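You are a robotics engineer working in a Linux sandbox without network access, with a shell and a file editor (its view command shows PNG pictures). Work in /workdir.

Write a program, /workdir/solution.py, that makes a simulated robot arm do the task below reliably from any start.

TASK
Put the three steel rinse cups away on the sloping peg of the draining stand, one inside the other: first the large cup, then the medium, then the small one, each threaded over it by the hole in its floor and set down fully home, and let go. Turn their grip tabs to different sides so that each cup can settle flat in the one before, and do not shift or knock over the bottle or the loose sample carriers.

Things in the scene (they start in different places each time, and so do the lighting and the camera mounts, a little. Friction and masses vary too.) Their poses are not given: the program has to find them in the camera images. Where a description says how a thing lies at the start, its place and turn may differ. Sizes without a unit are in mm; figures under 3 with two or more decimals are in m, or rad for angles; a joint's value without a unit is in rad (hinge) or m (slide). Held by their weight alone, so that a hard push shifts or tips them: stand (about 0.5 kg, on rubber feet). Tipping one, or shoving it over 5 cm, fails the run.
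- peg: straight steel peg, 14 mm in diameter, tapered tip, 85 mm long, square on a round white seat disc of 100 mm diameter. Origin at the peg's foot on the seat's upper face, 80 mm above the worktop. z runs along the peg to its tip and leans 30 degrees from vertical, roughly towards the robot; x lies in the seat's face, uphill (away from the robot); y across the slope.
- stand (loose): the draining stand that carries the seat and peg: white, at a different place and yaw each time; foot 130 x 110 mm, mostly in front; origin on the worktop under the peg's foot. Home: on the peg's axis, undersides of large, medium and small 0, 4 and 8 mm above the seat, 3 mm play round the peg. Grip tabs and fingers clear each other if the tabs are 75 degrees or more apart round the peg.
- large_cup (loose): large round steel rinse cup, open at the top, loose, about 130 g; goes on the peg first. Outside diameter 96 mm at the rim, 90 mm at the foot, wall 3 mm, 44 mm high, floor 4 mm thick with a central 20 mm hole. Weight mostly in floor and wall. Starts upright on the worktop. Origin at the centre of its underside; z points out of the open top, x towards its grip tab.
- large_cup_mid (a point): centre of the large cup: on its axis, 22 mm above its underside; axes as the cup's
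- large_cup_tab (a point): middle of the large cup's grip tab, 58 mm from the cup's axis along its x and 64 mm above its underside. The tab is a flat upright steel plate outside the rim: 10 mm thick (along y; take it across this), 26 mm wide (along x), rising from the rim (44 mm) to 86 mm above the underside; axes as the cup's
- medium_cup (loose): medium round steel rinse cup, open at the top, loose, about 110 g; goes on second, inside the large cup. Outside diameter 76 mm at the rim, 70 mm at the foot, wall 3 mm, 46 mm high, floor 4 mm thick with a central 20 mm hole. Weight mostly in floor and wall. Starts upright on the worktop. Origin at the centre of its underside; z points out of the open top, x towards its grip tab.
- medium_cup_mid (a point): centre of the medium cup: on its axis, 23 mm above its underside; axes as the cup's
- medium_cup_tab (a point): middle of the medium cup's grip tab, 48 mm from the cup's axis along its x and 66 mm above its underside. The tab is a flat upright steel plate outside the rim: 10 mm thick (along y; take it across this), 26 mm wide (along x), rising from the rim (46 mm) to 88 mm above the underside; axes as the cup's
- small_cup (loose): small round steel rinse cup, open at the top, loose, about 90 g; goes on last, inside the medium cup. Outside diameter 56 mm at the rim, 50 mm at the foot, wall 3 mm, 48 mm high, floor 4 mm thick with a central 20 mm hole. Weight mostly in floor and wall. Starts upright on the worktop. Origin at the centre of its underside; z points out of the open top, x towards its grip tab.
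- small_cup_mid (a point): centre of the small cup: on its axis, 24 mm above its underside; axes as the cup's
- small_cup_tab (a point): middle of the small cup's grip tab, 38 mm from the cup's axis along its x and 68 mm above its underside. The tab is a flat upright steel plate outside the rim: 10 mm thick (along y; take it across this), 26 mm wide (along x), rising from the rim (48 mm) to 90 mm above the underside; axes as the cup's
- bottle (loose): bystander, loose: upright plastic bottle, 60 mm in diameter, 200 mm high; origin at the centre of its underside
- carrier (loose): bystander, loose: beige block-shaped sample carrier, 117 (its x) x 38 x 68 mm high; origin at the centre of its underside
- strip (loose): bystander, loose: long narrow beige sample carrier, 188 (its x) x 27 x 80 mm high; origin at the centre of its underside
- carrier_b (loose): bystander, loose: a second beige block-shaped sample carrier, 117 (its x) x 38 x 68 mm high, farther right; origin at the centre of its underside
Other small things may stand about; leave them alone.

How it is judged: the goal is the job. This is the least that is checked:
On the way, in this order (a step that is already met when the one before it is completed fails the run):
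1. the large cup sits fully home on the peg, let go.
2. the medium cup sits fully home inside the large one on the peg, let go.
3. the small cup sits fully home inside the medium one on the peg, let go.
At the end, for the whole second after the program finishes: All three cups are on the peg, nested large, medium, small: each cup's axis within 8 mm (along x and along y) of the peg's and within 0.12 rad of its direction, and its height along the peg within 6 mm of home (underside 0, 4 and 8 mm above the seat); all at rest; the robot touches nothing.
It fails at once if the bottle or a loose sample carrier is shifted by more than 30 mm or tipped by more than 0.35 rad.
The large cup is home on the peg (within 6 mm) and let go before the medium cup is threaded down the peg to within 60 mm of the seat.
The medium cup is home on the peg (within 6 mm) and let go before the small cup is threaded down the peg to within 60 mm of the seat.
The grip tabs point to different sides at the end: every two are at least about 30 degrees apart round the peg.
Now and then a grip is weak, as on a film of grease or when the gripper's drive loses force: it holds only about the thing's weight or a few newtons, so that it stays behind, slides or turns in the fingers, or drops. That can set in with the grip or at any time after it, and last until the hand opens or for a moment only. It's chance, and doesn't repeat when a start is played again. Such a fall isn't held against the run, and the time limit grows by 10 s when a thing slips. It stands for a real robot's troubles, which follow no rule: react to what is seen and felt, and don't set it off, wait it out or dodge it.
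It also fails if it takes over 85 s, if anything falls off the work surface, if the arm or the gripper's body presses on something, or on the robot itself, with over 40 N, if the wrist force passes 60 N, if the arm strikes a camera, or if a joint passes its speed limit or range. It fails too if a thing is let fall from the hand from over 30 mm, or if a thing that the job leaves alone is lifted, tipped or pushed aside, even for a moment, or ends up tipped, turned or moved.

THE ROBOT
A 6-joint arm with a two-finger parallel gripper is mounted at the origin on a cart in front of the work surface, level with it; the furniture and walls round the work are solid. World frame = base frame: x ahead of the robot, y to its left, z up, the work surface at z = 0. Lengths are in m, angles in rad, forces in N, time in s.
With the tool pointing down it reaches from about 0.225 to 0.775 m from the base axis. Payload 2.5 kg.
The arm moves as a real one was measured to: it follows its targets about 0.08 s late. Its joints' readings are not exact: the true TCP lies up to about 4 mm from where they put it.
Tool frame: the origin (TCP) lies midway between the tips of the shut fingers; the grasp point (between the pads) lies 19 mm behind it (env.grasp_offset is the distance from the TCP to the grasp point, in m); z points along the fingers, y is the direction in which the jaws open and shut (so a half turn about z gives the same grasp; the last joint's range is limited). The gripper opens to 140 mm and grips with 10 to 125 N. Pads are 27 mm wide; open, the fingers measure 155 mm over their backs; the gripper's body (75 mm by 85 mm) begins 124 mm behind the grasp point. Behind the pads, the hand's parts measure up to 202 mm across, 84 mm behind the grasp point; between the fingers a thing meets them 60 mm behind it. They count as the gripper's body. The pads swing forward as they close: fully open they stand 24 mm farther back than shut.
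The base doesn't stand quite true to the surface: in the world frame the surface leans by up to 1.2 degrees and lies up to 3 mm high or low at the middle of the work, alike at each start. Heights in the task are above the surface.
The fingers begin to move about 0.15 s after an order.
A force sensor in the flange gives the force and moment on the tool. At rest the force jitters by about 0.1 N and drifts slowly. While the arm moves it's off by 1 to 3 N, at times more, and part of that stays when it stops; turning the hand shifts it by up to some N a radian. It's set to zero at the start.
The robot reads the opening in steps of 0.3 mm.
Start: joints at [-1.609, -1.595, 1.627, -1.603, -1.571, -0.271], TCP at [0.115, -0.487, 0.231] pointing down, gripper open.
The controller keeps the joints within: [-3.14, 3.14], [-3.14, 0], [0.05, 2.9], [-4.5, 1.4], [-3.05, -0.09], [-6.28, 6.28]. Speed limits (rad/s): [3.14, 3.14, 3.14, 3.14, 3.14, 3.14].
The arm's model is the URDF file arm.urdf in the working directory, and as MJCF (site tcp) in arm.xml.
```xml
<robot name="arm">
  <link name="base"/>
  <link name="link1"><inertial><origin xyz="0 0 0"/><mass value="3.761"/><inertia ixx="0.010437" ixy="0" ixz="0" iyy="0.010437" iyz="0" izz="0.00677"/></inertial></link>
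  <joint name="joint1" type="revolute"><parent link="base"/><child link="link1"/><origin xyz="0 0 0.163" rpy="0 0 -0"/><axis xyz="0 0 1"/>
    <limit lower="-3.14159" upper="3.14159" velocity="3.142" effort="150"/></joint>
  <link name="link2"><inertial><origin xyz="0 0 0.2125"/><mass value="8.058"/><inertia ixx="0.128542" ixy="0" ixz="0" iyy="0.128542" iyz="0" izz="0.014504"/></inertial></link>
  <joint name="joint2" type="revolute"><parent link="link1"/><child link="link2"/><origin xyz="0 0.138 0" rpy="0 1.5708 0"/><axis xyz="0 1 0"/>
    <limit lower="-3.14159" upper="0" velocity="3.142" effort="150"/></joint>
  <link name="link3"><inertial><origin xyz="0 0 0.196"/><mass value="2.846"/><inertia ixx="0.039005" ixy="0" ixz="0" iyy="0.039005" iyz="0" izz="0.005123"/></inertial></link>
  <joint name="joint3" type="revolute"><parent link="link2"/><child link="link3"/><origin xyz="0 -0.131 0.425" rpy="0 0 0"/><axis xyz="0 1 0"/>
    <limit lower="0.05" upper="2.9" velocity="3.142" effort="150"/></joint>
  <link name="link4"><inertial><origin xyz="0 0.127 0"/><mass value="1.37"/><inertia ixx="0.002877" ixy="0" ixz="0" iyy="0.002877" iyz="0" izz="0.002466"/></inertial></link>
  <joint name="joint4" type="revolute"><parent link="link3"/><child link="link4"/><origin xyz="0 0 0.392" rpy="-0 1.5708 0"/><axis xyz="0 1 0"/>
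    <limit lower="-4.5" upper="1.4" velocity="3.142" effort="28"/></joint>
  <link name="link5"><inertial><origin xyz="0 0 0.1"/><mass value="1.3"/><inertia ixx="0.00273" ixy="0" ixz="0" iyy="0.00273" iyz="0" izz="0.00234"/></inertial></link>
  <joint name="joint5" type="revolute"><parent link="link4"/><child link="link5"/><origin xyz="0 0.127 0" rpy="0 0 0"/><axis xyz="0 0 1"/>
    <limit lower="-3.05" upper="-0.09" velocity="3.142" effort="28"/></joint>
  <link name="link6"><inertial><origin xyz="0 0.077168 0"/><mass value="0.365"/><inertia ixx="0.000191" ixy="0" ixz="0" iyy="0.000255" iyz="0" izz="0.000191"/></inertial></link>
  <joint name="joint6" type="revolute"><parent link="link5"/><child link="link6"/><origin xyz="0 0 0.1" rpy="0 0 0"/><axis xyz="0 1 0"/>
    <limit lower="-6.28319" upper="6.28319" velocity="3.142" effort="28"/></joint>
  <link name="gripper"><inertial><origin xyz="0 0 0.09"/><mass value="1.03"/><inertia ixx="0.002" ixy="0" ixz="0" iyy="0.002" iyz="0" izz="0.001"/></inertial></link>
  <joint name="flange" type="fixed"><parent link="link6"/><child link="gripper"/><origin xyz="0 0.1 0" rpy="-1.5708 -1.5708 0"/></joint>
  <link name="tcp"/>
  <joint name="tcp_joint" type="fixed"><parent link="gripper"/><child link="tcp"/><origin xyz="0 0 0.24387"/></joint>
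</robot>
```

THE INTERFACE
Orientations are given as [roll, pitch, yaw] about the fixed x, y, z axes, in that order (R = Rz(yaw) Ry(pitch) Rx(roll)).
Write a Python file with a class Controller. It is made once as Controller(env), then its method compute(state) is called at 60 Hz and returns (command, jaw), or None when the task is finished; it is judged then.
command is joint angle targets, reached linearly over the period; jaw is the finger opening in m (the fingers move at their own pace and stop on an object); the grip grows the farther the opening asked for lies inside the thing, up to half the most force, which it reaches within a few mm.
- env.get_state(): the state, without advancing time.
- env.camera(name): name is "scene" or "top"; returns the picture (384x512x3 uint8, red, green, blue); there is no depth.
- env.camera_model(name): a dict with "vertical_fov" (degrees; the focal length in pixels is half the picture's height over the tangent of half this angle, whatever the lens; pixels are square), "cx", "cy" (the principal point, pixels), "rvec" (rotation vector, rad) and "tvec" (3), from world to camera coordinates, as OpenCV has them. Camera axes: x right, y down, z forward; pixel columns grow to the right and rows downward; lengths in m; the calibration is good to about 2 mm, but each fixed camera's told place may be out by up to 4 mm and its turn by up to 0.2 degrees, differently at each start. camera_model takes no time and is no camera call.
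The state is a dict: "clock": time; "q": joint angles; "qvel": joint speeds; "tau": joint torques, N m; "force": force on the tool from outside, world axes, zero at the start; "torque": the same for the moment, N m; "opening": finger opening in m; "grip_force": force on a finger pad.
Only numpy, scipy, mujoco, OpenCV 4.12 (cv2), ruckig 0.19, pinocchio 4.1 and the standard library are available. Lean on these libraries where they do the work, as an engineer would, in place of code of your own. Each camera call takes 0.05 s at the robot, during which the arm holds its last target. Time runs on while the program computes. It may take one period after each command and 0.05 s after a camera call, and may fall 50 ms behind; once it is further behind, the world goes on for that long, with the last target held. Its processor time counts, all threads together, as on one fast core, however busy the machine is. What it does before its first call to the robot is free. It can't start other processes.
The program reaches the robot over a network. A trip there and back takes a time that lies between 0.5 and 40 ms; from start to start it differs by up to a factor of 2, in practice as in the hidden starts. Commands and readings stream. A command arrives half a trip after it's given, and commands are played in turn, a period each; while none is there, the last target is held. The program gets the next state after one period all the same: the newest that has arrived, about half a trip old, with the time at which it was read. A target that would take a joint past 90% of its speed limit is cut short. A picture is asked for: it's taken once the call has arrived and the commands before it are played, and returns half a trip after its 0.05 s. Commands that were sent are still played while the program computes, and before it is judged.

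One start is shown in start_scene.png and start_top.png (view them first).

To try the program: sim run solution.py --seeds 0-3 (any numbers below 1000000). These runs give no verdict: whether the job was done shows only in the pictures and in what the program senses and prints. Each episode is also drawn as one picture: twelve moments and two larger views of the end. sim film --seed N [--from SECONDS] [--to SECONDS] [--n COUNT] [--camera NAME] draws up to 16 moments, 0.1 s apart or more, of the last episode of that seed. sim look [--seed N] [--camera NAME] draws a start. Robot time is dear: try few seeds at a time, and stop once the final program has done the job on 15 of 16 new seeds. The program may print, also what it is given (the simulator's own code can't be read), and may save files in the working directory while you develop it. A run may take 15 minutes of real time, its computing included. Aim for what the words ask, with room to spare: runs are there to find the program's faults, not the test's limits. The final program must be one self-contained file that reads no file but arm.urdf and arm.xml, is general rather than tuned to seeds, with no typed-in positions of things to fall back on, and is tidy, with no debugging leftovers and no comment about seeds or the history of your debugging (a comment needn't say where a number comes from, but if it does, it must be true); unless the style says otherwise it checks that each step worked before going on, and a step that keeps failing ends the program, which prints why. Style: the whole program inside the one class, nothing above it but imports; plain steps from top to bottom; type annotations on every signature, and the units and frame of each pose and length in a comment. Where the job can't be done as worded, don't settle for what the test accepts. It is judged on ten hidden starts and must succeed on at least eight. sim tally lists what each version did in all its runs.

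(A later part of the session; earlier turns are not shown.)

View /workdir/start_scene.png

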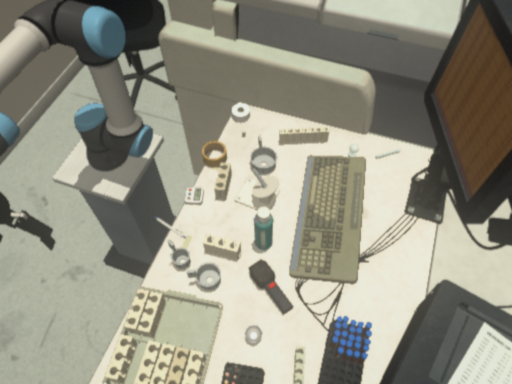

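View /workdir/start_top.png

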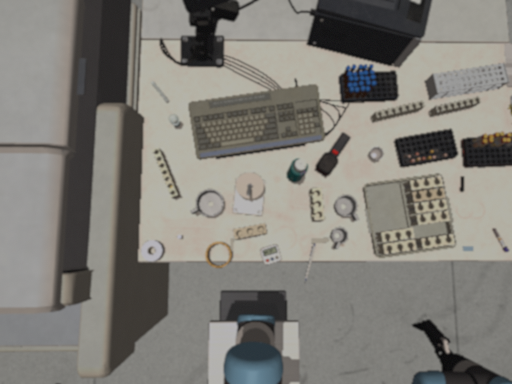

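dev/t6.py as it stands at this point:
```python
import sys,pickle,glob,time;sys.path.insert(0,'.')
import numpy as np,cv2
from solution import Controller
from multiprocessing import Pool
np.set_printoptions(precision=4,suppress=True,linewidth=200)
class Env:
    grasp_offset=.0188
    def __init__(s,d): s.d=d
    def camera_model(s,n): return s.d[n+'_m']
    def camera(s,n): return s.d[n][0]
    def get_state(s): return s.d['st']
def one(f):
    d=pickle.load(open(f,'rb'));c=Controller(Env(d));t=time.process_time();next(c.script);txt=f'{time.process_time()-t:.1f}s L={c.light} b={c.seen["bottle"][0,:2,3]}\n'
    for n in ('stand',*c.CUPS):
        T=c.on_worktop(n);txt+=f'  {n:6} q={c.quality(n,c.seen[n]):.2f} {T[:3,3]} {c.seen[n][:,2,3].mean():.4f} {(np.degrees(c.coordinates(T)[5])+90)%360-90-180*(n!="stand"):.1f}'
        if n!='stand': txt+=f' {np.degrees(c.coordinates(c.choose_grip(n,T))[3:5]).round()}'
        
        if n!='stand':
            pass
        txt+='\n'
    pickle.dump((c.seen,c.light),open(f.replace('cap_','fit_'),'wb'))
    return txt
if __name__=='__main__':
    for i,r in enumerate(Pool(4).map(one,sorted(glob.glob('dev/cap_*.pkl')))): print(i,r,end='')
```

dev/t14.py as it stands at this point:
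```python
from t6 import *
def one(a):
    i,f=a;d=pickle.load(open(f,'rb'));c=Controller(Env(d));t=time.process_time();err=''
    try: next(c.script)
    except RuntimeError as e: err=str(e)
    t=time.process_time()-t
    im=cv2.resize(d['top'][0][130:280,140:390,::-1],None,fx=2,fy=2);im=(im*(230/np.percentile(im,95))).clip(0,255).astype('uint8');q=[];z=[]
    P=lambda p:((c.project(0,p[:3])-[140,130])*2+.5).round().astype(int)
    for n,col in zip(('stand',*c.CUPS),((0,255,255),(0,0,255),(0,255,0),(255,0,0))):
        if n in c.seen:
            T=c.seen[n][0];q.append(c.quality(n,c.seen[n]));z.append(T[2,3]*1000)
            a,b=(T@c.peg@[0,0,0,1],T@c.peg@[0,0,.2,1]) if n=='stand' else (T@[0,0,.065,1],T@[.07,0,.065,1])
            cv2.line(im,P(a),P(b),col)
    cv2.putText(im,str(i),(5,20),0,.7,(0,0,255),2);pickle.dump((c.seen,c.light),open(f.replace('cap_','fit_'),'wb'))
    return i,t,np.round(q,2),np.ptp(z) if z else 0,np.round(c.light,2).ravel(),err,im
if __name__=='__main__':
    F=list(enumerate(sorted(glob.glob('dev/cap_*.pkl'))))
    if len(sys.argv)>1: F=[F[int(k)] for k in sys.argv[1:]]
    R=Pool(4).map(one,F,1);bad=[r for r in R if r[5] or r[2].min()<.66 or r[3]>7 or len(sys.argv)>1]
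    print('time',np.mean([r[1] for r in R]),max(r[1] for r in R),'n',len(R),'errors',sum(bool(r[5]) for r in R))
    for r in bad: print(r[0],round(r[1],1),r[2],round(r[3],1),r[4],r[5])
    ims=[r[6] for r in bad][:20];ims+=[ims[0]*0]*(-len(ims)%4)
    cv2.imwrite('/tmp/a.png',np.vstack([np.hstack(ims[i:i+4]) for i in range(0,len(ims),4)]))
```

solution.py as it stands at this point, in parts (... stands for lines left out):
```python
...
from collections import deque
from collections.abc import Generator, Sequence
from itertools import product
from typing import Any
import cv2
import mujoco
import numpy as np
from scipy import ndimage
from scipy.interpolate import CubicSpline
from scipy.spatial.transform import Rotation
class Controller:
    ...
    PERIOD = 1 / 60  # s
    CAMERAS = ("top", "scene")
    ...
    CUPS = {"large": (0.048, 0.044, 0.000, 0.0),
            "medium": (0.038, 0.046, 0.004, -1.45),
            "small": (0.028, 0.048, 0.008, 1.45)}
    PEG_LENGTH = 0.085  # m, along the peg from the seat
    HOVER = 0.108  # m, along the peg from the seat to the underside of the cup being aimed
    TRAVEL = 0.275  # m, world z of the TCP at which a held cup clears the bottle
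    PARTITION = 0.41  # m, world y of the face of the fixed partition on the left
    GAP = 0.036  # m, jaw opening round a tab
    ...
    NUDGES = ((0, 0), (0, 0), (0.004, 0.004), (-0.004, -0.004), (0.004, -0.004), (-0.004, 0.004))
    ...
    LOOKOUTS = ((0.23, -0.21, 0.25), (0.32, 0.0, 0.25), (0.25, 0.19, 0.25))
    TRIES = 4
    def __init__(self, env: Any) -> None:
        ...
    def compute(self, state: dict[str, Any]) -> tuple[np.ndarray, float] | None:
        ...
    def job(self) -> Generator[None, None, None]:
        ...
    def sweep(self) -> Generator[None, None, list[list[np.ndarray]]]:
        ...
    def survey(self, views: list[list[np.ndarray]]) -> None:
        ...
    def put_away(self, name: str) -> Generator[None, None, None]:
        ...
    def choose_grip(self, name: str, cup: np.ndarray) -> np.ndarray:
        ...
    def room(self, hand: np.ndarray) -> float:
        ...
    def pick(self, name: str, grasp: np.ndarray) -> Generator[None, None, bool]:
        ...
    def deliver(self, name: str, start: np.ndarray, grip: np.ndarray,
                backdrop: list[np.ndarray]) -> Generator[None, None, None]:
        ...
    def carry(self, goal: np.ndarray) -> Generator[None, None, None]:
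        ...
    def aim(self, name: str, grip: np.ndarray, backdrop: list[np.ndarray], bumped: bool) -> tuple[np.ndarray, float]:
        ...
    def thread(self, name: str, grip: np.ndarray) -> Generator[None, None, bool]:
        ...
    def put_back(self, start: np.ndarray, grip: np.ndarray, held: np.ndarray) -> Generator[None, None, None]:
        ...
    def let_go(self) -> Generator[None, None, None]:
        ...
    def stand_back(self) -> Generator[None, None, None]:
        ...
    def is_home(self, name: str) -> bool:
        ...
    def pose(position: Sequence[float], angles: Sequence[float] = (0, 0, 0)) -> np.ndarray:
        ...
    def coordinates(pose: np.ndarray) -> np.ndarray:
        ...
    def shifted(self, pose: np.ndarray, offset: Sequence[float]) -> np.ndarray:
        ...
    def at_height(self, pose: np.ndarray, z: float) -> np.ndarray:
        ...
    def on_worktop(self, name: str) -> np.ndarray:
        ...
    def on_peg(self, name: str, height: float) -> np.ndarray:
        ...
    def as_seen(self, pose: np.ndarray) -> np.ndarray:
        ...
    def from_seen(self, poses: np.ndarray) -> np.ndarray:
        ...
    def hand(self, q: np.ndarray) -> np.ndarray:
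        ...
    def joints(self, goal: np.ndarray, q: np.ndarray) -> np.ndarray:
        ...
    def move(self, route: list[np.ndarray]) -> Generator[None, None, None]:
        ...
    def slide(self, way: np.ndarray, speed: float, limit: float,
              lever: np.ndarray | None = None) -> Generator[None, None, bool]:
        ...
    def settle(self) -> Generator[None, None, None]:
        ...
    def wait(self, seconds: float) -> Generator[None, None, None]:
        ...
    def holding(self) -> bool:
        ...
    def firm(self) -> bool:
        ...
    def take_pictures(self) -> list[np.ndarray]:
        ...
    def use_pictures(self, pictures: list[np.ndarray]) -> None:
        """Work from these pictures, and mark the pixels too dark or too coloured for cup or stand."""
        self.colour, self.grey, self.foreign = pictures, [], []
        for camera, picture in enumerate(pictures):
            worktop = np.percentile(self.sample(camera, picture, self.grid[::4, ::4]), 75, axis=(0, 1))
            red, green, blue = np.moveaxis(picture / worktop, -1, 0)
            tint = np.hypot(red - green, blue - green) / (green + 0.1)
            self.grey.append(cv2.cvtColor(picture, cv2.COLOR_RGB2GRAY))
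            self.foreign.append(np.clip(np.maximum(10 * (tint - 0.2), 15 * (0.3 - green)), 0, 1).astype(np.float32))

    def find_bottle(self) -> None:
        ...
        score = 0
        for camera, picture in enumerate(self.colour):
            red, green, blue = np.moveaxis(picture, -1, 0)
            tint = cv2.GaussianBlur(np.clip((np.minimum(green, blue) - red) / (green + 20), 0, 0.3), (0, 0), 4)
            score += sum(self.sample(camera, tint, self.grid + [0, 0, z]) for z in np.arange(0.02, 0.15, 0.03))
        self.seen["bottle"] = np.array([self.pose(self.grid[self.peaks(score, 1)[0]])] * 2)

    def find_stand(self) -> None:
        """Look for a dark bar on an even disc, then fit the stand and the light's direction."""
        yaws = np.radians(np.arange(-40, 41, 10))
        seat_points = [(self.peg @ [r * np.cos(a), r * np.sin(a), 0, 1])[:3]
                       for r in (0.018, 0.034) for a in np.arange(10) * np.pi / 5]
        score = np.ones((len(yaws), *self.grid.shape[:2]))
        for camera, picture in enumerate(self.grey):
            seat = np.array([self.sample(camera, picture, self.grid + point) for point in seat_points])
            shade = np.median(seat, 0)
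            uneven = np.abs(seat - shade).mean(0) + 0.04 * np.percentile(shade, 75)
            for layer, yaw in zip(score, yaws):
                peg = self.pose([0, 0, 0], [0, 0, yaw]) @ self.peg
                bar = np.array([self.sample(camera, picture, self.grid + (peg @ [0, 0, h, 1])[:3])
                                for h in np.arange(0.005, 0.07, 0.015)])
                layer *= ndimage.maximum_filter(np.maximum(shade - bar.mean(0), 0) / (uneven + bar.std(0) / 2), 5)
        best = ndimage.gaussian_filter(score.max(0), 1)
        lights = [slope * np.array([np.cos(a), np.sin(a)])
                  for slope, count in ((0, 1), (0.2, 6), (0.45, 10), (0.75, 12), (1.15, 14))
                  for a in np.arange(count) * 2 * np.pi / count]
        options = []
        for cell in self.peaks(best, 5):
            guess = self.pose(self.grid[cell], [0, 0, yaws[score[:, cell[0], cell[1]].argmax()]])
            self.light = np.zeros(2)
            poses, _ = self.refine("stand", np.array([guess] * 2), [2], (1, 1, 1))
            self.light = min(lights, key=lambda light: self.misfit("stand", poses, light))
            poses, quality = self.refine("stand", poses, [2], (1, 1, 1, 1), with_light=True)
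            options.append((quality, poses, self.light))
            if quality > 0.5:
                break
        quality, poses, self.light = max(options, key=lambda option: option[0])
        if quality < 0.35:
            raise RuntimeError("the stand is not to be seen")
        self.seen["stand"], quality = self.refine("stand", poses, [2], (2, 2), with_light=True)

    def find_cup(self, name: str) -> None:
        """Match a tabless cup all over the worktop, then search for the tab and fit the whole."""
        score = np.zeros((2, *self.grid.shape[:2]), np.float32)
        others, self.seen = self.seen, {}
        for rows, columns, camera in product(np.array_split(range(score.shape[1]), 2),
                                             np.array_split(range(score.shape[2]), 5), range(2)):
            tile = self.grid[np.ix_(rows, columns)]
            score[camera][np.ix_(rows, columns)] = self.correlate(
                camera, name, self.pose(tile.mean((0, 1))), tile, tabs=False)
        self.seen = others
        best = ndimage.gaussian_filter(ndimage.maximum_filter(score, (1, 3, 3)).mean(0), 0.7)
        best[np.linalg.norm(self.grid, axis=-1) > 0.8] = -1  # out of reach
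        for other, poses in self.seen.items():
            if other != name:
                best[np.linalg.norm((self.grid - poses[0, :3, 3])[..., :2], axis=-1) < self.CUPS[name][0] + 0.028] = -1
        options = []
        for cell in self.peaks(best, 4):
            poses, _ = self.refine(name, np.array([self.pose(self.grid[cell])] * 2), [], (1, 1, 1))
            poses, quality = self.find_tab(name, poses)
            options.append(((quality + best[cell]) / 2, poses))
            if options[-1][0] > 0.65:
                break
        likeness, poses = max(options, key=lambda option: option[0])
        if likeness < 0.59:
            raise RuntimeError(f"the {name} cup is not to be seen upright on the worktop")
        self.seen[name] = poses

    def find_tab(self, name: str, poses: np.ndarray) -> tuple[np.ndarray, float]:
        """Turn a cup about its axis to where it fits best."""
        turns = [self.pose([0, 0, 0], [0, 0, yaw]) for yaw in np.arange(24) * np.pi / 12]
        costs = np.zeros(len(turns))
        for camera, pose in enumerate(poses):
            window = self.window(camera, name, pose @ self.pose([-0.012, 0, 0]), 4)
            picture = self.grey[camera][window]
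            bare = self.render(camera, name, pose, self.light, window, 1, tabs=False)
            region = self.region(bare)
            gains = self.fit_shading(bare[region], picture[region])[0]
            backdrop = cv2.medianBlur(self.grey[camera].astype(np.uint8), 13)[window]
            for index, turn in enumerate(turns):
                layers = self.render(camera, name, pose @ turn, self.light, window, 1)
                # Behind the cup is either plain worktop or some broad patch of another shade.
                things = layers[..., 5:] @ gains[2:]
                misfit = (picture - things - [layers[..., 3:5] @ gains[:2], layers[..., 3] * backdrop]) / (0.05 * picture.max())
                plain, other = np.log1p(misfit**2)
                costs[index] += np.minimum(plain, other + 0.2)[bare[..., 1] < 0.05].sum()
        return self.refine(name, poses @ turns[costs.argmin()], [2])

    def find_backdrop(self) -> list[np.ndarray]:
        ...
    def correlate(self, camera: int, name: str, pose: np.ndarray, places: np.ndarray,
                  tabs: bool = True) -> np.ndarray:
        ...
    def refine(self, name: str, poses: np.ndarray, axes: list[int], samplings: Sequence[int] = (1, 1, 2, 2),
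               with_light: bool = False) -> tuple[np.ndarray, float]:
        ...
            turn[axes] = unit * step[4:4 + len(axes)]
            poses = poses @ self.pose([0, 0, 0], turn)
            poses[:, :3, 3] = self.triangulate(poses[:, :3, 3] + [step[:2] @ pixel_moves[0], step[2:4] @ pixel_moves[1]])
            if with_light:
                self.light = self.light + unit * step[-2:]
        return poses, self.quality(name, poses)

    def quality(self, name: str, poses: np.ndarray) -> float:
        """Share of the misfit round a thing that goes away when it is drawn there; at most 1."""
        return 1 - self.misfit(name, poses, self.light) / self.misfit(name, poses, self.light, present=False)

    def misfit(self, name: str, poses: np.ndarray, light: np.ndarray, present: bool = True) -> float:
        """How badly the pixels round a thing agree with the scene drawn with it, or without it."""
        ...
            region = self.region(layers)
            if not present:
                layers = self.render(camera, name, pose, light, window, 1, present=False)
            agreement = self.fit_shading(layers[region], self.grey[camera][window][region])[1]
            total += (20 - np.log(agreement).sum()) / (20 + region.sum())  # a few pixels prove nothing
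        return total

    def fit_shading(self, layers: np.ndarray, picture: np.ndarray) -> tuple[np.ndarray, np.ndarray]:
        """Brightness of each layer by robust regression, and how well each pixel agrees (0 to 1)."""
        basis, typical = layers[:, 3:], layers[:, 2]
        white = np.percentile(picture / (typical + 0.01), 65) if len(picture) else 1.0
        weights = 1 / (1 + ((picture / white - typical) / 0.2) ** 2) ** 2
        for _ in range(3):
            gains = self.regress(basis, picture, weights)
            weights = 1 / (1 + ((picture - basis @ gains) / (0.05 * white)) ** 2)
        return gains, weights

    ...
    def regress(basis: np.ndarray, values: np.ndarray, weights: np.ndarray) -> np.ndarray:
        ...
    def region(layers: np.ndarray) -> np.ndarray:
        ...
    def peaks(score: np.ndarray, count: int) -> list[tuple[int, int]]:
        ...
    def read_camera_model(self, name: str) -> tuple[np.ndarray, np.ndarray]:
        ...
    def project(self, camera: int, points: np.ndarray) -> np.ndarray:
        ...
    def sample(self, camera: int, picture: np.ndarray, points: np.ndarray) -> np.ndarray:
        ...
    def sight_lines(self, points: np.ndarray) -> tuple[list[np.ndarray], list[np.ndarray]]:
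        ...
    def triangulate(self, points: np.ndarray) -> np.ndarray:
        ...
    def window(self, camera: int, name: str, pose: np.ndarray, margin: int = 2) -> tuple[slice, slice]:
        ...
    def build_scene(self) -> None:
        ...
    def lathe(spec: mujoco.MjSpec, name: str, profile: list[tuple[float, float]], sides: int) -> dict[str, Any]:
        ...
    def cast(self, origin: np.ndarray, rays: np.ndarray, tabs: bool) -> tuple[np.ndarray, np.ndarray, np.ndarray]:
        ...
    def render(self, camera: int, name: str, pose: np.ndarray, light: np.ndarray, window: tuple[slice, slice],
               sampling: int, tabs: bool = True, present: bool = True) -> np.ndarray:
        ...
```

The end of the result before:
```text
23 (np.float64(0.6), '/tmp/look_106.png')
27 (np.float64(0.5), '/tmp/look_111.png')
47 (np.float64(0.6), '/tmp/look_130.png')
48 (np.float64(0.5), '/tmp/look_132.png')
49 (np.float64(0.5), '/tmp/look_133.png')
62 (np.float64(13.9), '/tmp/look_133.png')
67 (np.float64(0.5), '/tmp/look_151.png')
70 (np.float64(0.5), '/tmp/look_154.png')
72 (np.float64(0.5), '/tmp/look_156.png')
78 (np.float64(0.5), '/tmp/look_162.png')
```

```bash
cd /workdir; sim run dev/cap2.py --seeds 106,111,132,151,154 | grep -v drawn; cat > dev/t17.py <<'E'
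from t6 import *
o=[]
for f in sorted(glob.glob('dev/sw_*.pkl')):
    d=pickle.load(open(f,'rb'));V=[v[0] for v in d['views']]
    o.append(np.hstack([x[120:280,140:390,::-1] for x in V+[np.max(V,0)]]))
cv2.imwrite('/tmp/a.png',cv2.resize(np.vstack(o),None,fx=1.5,fy=1.5))
c=Controller(Env(d));c.use_pictures([x.astype('f4') for x in np.max(d['views'],0)])
o=[]
for i in (0,3,6,8,9,47,49,72,78,80):
    d=pickle.load(open(sorted(glob.glob('dev/cap_*.pkl'))[i],'rb'));c=Controller(Env(d));c.use_pictures(c.take_pictures())
    o.append(np.vstack([c.foreign[0][120:280,140:390],c.foreign[1][100:320,100:350]])*255)
cv2.imwrite('/tmp/b.png',np.vstack([np.hstack(o[:5]),np.hstack(o[5:])]).astype('uint8'))
E
python dev/t17.py
```

View /tmp/a.png

View /tmp/b.png

```text
seed 106: ran (4.38 s)
  peaks (forces smoothed over 0.04 s; joint_speed as a share of its limit): {'wrist_N': 2.65, 'joint_speed': 0.58}
seed 111: ran (4.38 s)
  peaks (forces smoothed over 0.04 s; joint_speed as a share of its limit): {'wrist_N': 2.65, 'joint_speed': 0.58}
seed 132: ran (4.4 s)
  peaks (forces smoothed over 0.04 s; joint_speed as a share of its limit): {'wrist_N': 2.65, 'joint_speed': 0.58}
seed 151: ran (4.38 s)
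  peaks (forces smoothed over 0.04 s; joint_speed as a share of its limit): {'wrist_N': 2.65, 'joint_speed': 0.58}
seed 154: ran (4.38 s)
  peaks (forces smoothed over 0.04 s; joint_speed as a share of its limit): {'wrist_N': 2.65, 'joint_speed': 0.58}
5 run
```

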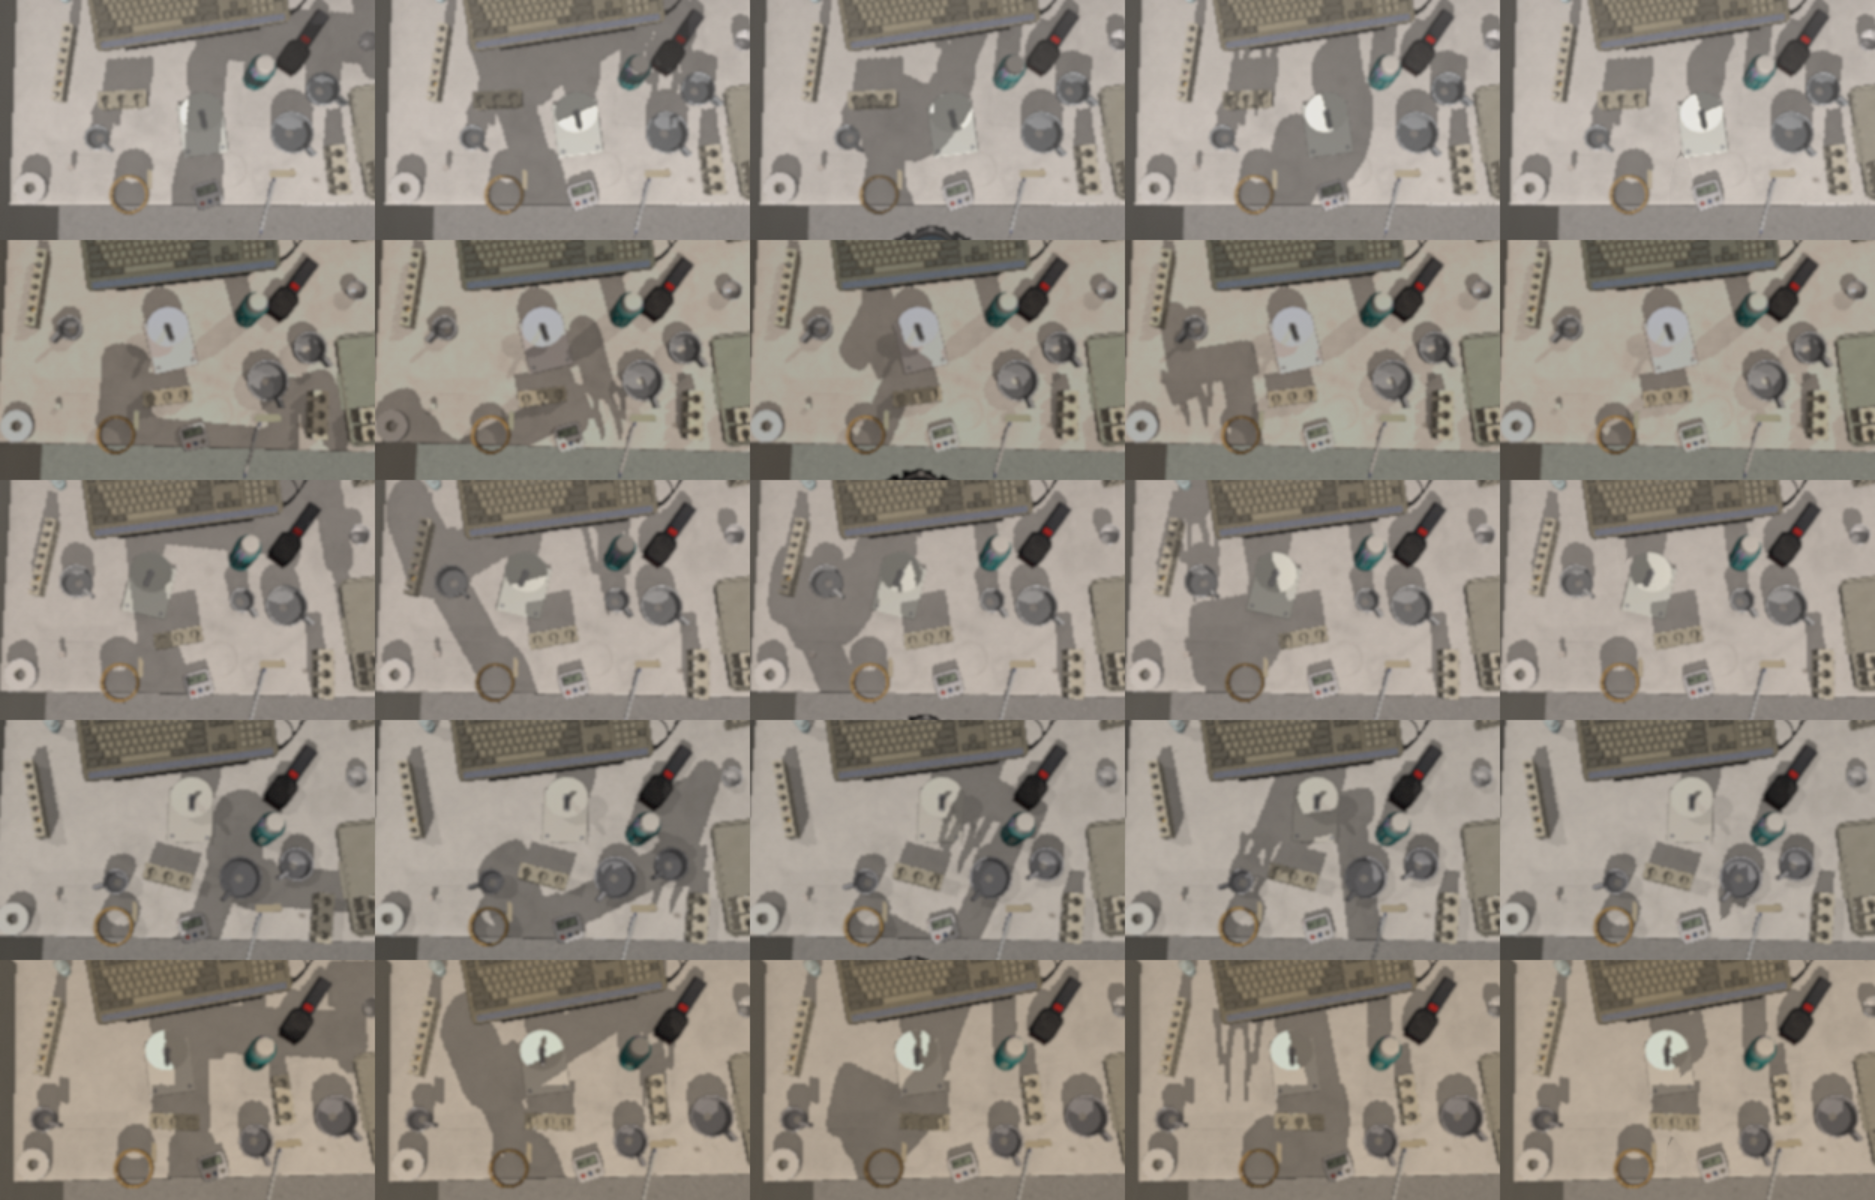

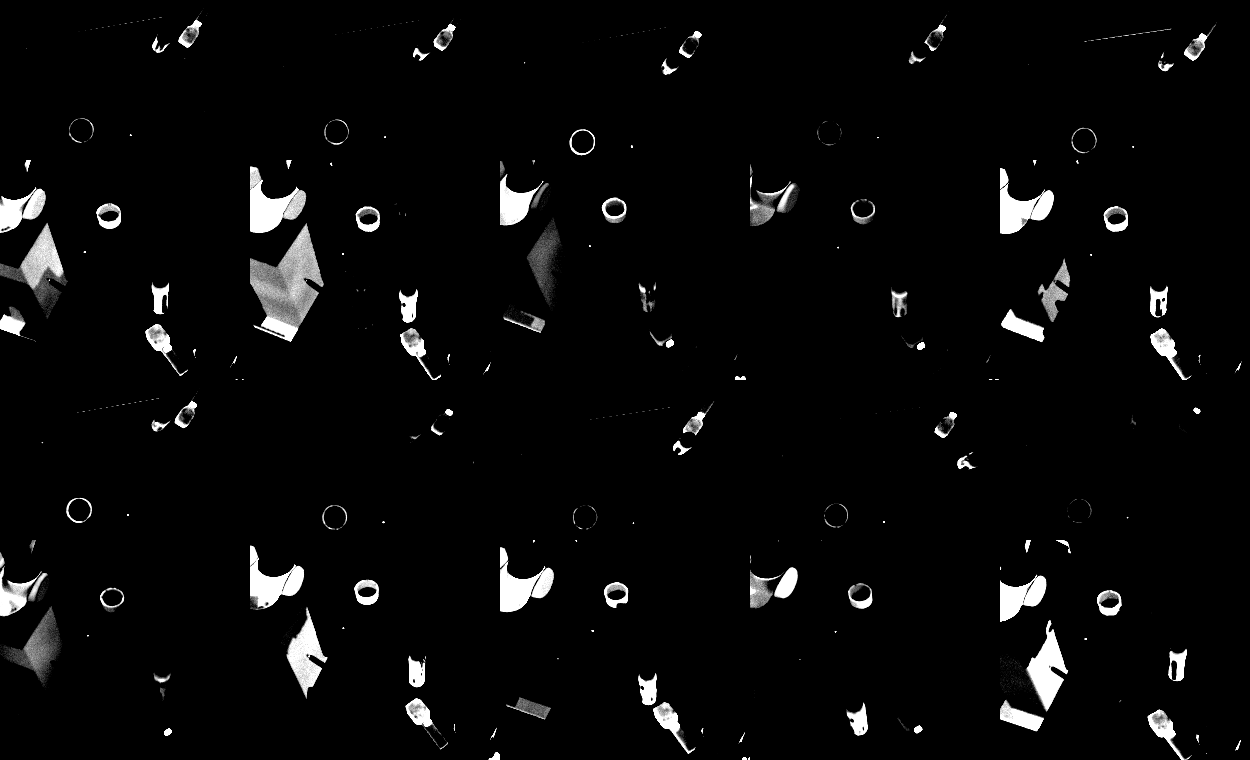

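```bash
cd /workdir; python - <<'E'
s=open('solution.py').read()
def between(a,b,new):
    global s
    i=s.index(a);j=s.index(b,i);s=s[:i]+new+s[j:]
def rep(a,b):
    global s
    assert a in s,a
    s=s.replace(a,b)
rep("10 * (tint - 0.2)","12 * (tint - 0.16)")
between('    def find_stand(','    def find_tab(','''    def find_stand(self) -> None:
        """Look for a bar on an even disc, then fit the stand and the light's direction together."""
        yaws = np.radians(np.arange(-40, 41, 10))
        seat_points = [(self.peg @ [r * np.cos(a), r * np.sin(a), 0, 1])[:3]
                       for r in (0.018, 0.034) for a in np.arange(10) * np.pi / 5]
        score = np.ones((len(yaws), *self.grid.shape[:2]))
        for camera, picture in enumerate(self.grey):
            seat = np.array([self.sample(camera, picture, self.grid + point) for point in seat_points])
            shade = np.median(seat, 0)
            white = np.percentile(shade, 75)
            uneven = np.abs(seat - shade).mean(0) + 0.03 * white + np.maximum(0.5 * white - shade, 0)
            for layer, yaw in zip(score, yaws):
                peg = self.pose([0, 0, 0], [0, 0, yaw]) @ self.peg
                bar = np.array([self.sample(camera, picture, self.grid + (peg @ [0, 0, h, 1])[:3])
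                                for h in np.arange(0.005, 0.07, 0.015)])
                layer *= 0.5 + ndimage.maximum_filter(np.maximum(shade - bar.mean(0), 0) / (uneven + bar.std(0) / 2), 5)
        lights = [slope * np.array([np.cos(a), np.sin(a)])
                  for slope, count in ((0, 1), (0.2, 6), (0.45, 10), (0.75, 14), (1.15, 18))
                  for a in np.arange(count) * 2 * np.pi / count]
        guesses, self.light = [], np.zeros(2)
        for cell in self.peaks(self.free_places(ndimage.gaussian_filter(score.max(0), 1), "stand", 0.07), 8):
            guess = self.pose(self.grid[cell], [0, 0, yaws[score[:, cell[0], cell[1]].argmax()]])
            poses, _ = self.refine("stand", np.array([guess] * 2), [2], (1, 1))
            guesses.append((self.likeness("stand", poses, self.light), poses))
        self.dbg = [[round(float(g[0]), 2) for g in guesses]]
        options = []
        for _, poses in sorted(guesses, key=lambda guess: -guess[0])[:4]:
            self.light = max(lights, key=lambda light: self.likeness("stand", poses, light))
            poses, _ = self.refine("stand", poses, [2], (1, 1, 1, 1), with_light=True)
            options.append((self.likeness("stand", poses, self.light), poses, self.light))
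            if options[-1][0] > 0.65:
                break
        self.dbg.append([round(float(g[0]), 2) for g in options])
        likeness, poses, self.light = max(options, key=lambda option: option[0])
        if likeness < 0.3:
            raise RuntimeError("the stand is not to be seen")
        self.seen["stand"], _ = self.refine("stand", poses, [2], (2, 2), with_light=True)

    def find_cup(self, name: str) -> None:
        """Match a tabless cup all over the worktop, then search for the tab and fit the whole."""
        score = np.zeros((2, *self.grid.shape[:2]), np.float32)
        others, self.seen = self.seen, {}
        for rows, columns, camera in product(np.array_split(range(score.shape[1]), 2),
                                             np.array_split(range(score.shape[2]), 5), range(2)):
            tile = self.grid[np.ix_(rows, columns)]
            score[camera][np.ix_(rows, columns)] = self.correlate(
                camera, name, self.pose(tile.mean((0, 1))), tile, tabs=False)
        self.seen = others
        score = ndimage.gaussian_filter(ndimage.maximum_filter(score, (1, 3, 3)).mean(0), 0.7)
        score -= ndimage.uniform_filter(self.sample(1, self.foreign[1], self.grid + [0, 0, 0.02]), 21)
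        options = []
        for cell in self.peaks(self.free_places(score, name, self.CUPS[name][0] + 0.028), 6):
            poses, _ = self.refine(name, np.array([self.pose(self.grid[cell])] * 2), [], (1, 1, 1))
            poses = self.find_tab(name, poses)
            options.append((self.likeness(name, poses, self.light), poses))
            if options[-1][0] > 0.74:
                break
        self.dbg.append([round(float(g[0]), 2) for g in options])
        likeness, poses = max(options, key=lambda option: option[0])
        if likeness < 0.5:
            raise RuntimeError(f"the {name} cup is not to be seen upright on the worktop")
        self.seen[name] = poses

    def free_places(self, score: np.ndarray, name: str, gap: float) -> np.ndarray:
        """The grid's score, struck out beyond reach and within `gap` (m) of the other known things."""
        free = np.linalg.norm(self.grid, axis=-1) < 0.8
        for other, poses in self.seen.items():
            if other != name:
                free &= np.linalg.norm((self.grid - poses[0, :3, 3])[..., :2], axis=-1) > gap
        return np.where(free, score, -1)

''')
rep("def find_tab(self, name: str, poses: np.ndarray) -> tuple[np.ndarray, float]:","def find_tab(self, name: str, poses: np.ndarray) -> np.ndarray:")
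rep("return self.refine(name, poses @ turns[costs.argmin()], [2])","return self.refine(name, poses @ turns[costs.argmin()], [2])[0]")
between('    def quality(','    def fit_shading','''    def likeness(self, name: str, poses: np.ndarray, light: np.ndarray) -> float:
        """How well the pictures round a thing agree with its drawing, both shaded as usual and refitted; up to 1."""
        total = 0.0
        for camera, pose in enumerate(poses):
            window = self.window(camera, name, pose)
            layers = self.render(camera, name, pose, light, window, 1)
            region = self.region(layers)
            if region.sum() > 100:
                picture, drawn = self.grey[camera][window][region], layers[region]
                contrast = np.log1p(((picture - np.median(picture)) / (0.05 * picture.max())) ** 2).mean()
                total += 1 + np.log(self.fit_shading(drawn, picture)[1]).mean() / (contrast + 0.05)
                total += np.corrcoef(picture, drawn[:, 2])[0, 1]
                total -= 2 * np.average(self.foreign[camera][window][region], weights=drawn[:, 0] + 1e-6)
        return total / 4

    def quality(self, name: str, poses: np.ndarray) -> float:
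        """Share of the misfit round a thing that goes away when it is drawn there; up to 1."""
        misfit = np.zeros(2)  # without the thing, with it
        for camera, pose in enumerate(poses):
            window = self.window(camera, name, pose)
            drawings = [self.render(camera, name, pose, self.light, window, 1, present=present) for present in (False, True)]
            region = self.region(drawings[1])
            for index, layers in enumerate(drawings):
                agreement = self.fit_shading(layers[region], self.grey[camera][window][region])[1]
                misfit[index] += (20 - np.log(agreement).sum()) / (20 + region.sum())  # a few pixels prove nothing
        return 1 - misfit[1] / misfit[0]

''')
open('solution.py','w').write(s)
import pickle,glob,numpy as np
for f in glob.glob('dev/sw_*.pkl'):
    d=pickle.load(open(f,'rb'));d['top']=[d['views'][0][0]];pickle.dump(d,open(f.replace('sw_','cap_99'),'wb'))
s=open('dev/t14.py').read()
s=s.replace("try: next(c.script)","try: c.survey([[x.astype('f4') for x in v] for v in d['views']] if 'views' in d else [c.take_pictures()]*4)")
s=s.replace("err=str(e)\n","err='ERR '\n").replace("q.append(c.quality(n,c.seen[n]))","q.append(c.likeness(n,c.seen[n],c.light))").replace("err,im","err,im,c.dbg").replace("r[4],r[5])","r[4],r[5],r[7])").replace("<.66","<.68")
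open('dev/t14.py','w').write(s)
E
OMP_NUM_THREADS=1 python dev/t14.py
```

View /tmp/a.png

```text
time 6.143176740310343 15.368046193000012 n 87 errors 3
2 8.5 [0.92 0.91 0.65 0.91] 7.3 [0.01 0.19]  [[0.72, 0.21, 0.13, -0.01, -0.02, -0.03, 0.19, 0.2], [0.92], [0.9], [0.65, 0.32, 0.1, 0.52, 0.33, 0.4], [0.91]]
9 9.4 [0.9  0.76 0.87 0.71] 10.7 [0.78 0.73]  [[0.45, 0.09, -0.03, 0.11, 0.0, -0.08, 0.0, 0.1], [0.89], [0.78], [0.87], [0.66, 0.29, 0.45, 0.49, 0.55, 0.71]]
23 13.1 [0.74 0.73 0.64 0.78] 6.5 [-0.75  0.28]  [[0.38, 0.15, 0.03, 0.1, -0.01, 0.18, 0.05, 0.11], [0.72], [0.73, 0.4, 0.4, 0.3, 0.26, 0.29], [0.64, 0.47, 0.4, 0.38, 0.41, 0.42], [0.78]]
27 12.2 [0.31] 0.0 [ 0.74 -0.05] ERR  [[0.01, -0.06, 0.2, 0.18, -0.05, -0.09, -0.0, 0.02], [0.28, 0.32, 0.18, 0.19], [0.21, 0.41, 0.35, 0.25, 0.17, 0.2]]
39 11.2 [0.84 0.73 0.76 0.75] 7.5 [0.8  0.84]  [[0.45, 0.15, -0.01, 0.07, -0.08, 0.06, -0.05, 0.02], [0.83], [0.73, 0.48, 0.41, 0.39, 0.33, 0.4], [0.76], [0.75]]
48 11.4 [0.68 0.61 0.81 0.89] 1.8 [-0.65 -0.21]  [[0.37, 0.07, -0.02, -0.06, 0.09, 0.01, 0.07, 0.01], [0.67], [0.61, 0.52, 0.26, 0.38, 0.18, 0.28], [0.81], [0.89]]
62 6.7 [0.91 0.9  0.93 0.52] 6.7 [ 0.5  -0.33]  [[0.38, -0.0, 0.09, 0.02, 0.12, 0.38, 0.05, 0.2], [0.89], [0.9], [0.93], [0.52, 0.17, 0.43, 0.36, 0.31, 0.24]]
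67 9.2 [0.58] 0.0 [ 1.32 -0.1 ] ERR  [[0.34, 0.32, -0.05, 0.06, -0.03, 0.02, 0.17, 0.05], [0.56, 0.49, 0.35, 0.37], [0.41, 0.46, 0.28, 0.33, 0.42, 0.4]]
70 10.9 [0.51] 0.0 [-0.36  0.89] ERR  [[0.15, -0.02, 0.13, 0.05, 0.01, -0.01, 0.05, 0.29], [0.5, 0.37, 0.36, 0.35], [0.5, 0.42, 0.43, 0.38, 0.42, 0.31]]
80 15.4 [0.31 0.54 0.55 0.55] 18.7 [0.81 0.39]  [[-0.05, 0.0, -0.06, -0.04, -0.03, -0.0, 0.05, 0.11], [0.33, 0.25, 0.28, 0.31], [0.54, 0.46, 0.22, 0.44, 0.11, 0.23], [0.53, 0.55, 0.17, 0.39, 0.29, 0.44], [0.45, 0.51, 0.55, 0.13, 0.45, 0.32]]
81 10.0 [0.86 0.9  0.9  0.61] 6.8 [-0.39 -0.94]  [[0.28, -0.02, 0.11, -0.09, 0.19, 0.07, -0.02, 0.21], [0.86], [0.9], [0.9], [0.61, 0.46, 0.5, 0.42, 0.6, 0.31]]
84 8.6 [0.56 0.82 0.88 0.92] 6.1 [-1.17 -0.35]  [[0.16, -0.02, 0.26, 0.09, 0.04, 0.14, 0.01, 0.04], [0.56, 0.39, 0.3, 0.43], [0.82], [0.88], [0.92]]
85 8.8 [0.86 0.66 0.9  0.78] 4.2 [-0.74  0.3 ]  [[0.45, -0.04, 0.15, 0.04, 0.02, 0.09, 0.09, 0.18], [0.81], [0.66, 0.63, 0.39, 0.31, 0.29, 0.35], [0.9], [0.78]]
86 8.5 [0.52 0.91 0.86 0.86] 6.1 [-1.16  0.01]  [[0.26, 0.07, 0.2, 0.11, 0.17, 0.18, 0.13, 0.13], [0.53, 0.29, 0.31, 0.33], [0.91], [0.86], [0.86]]
```

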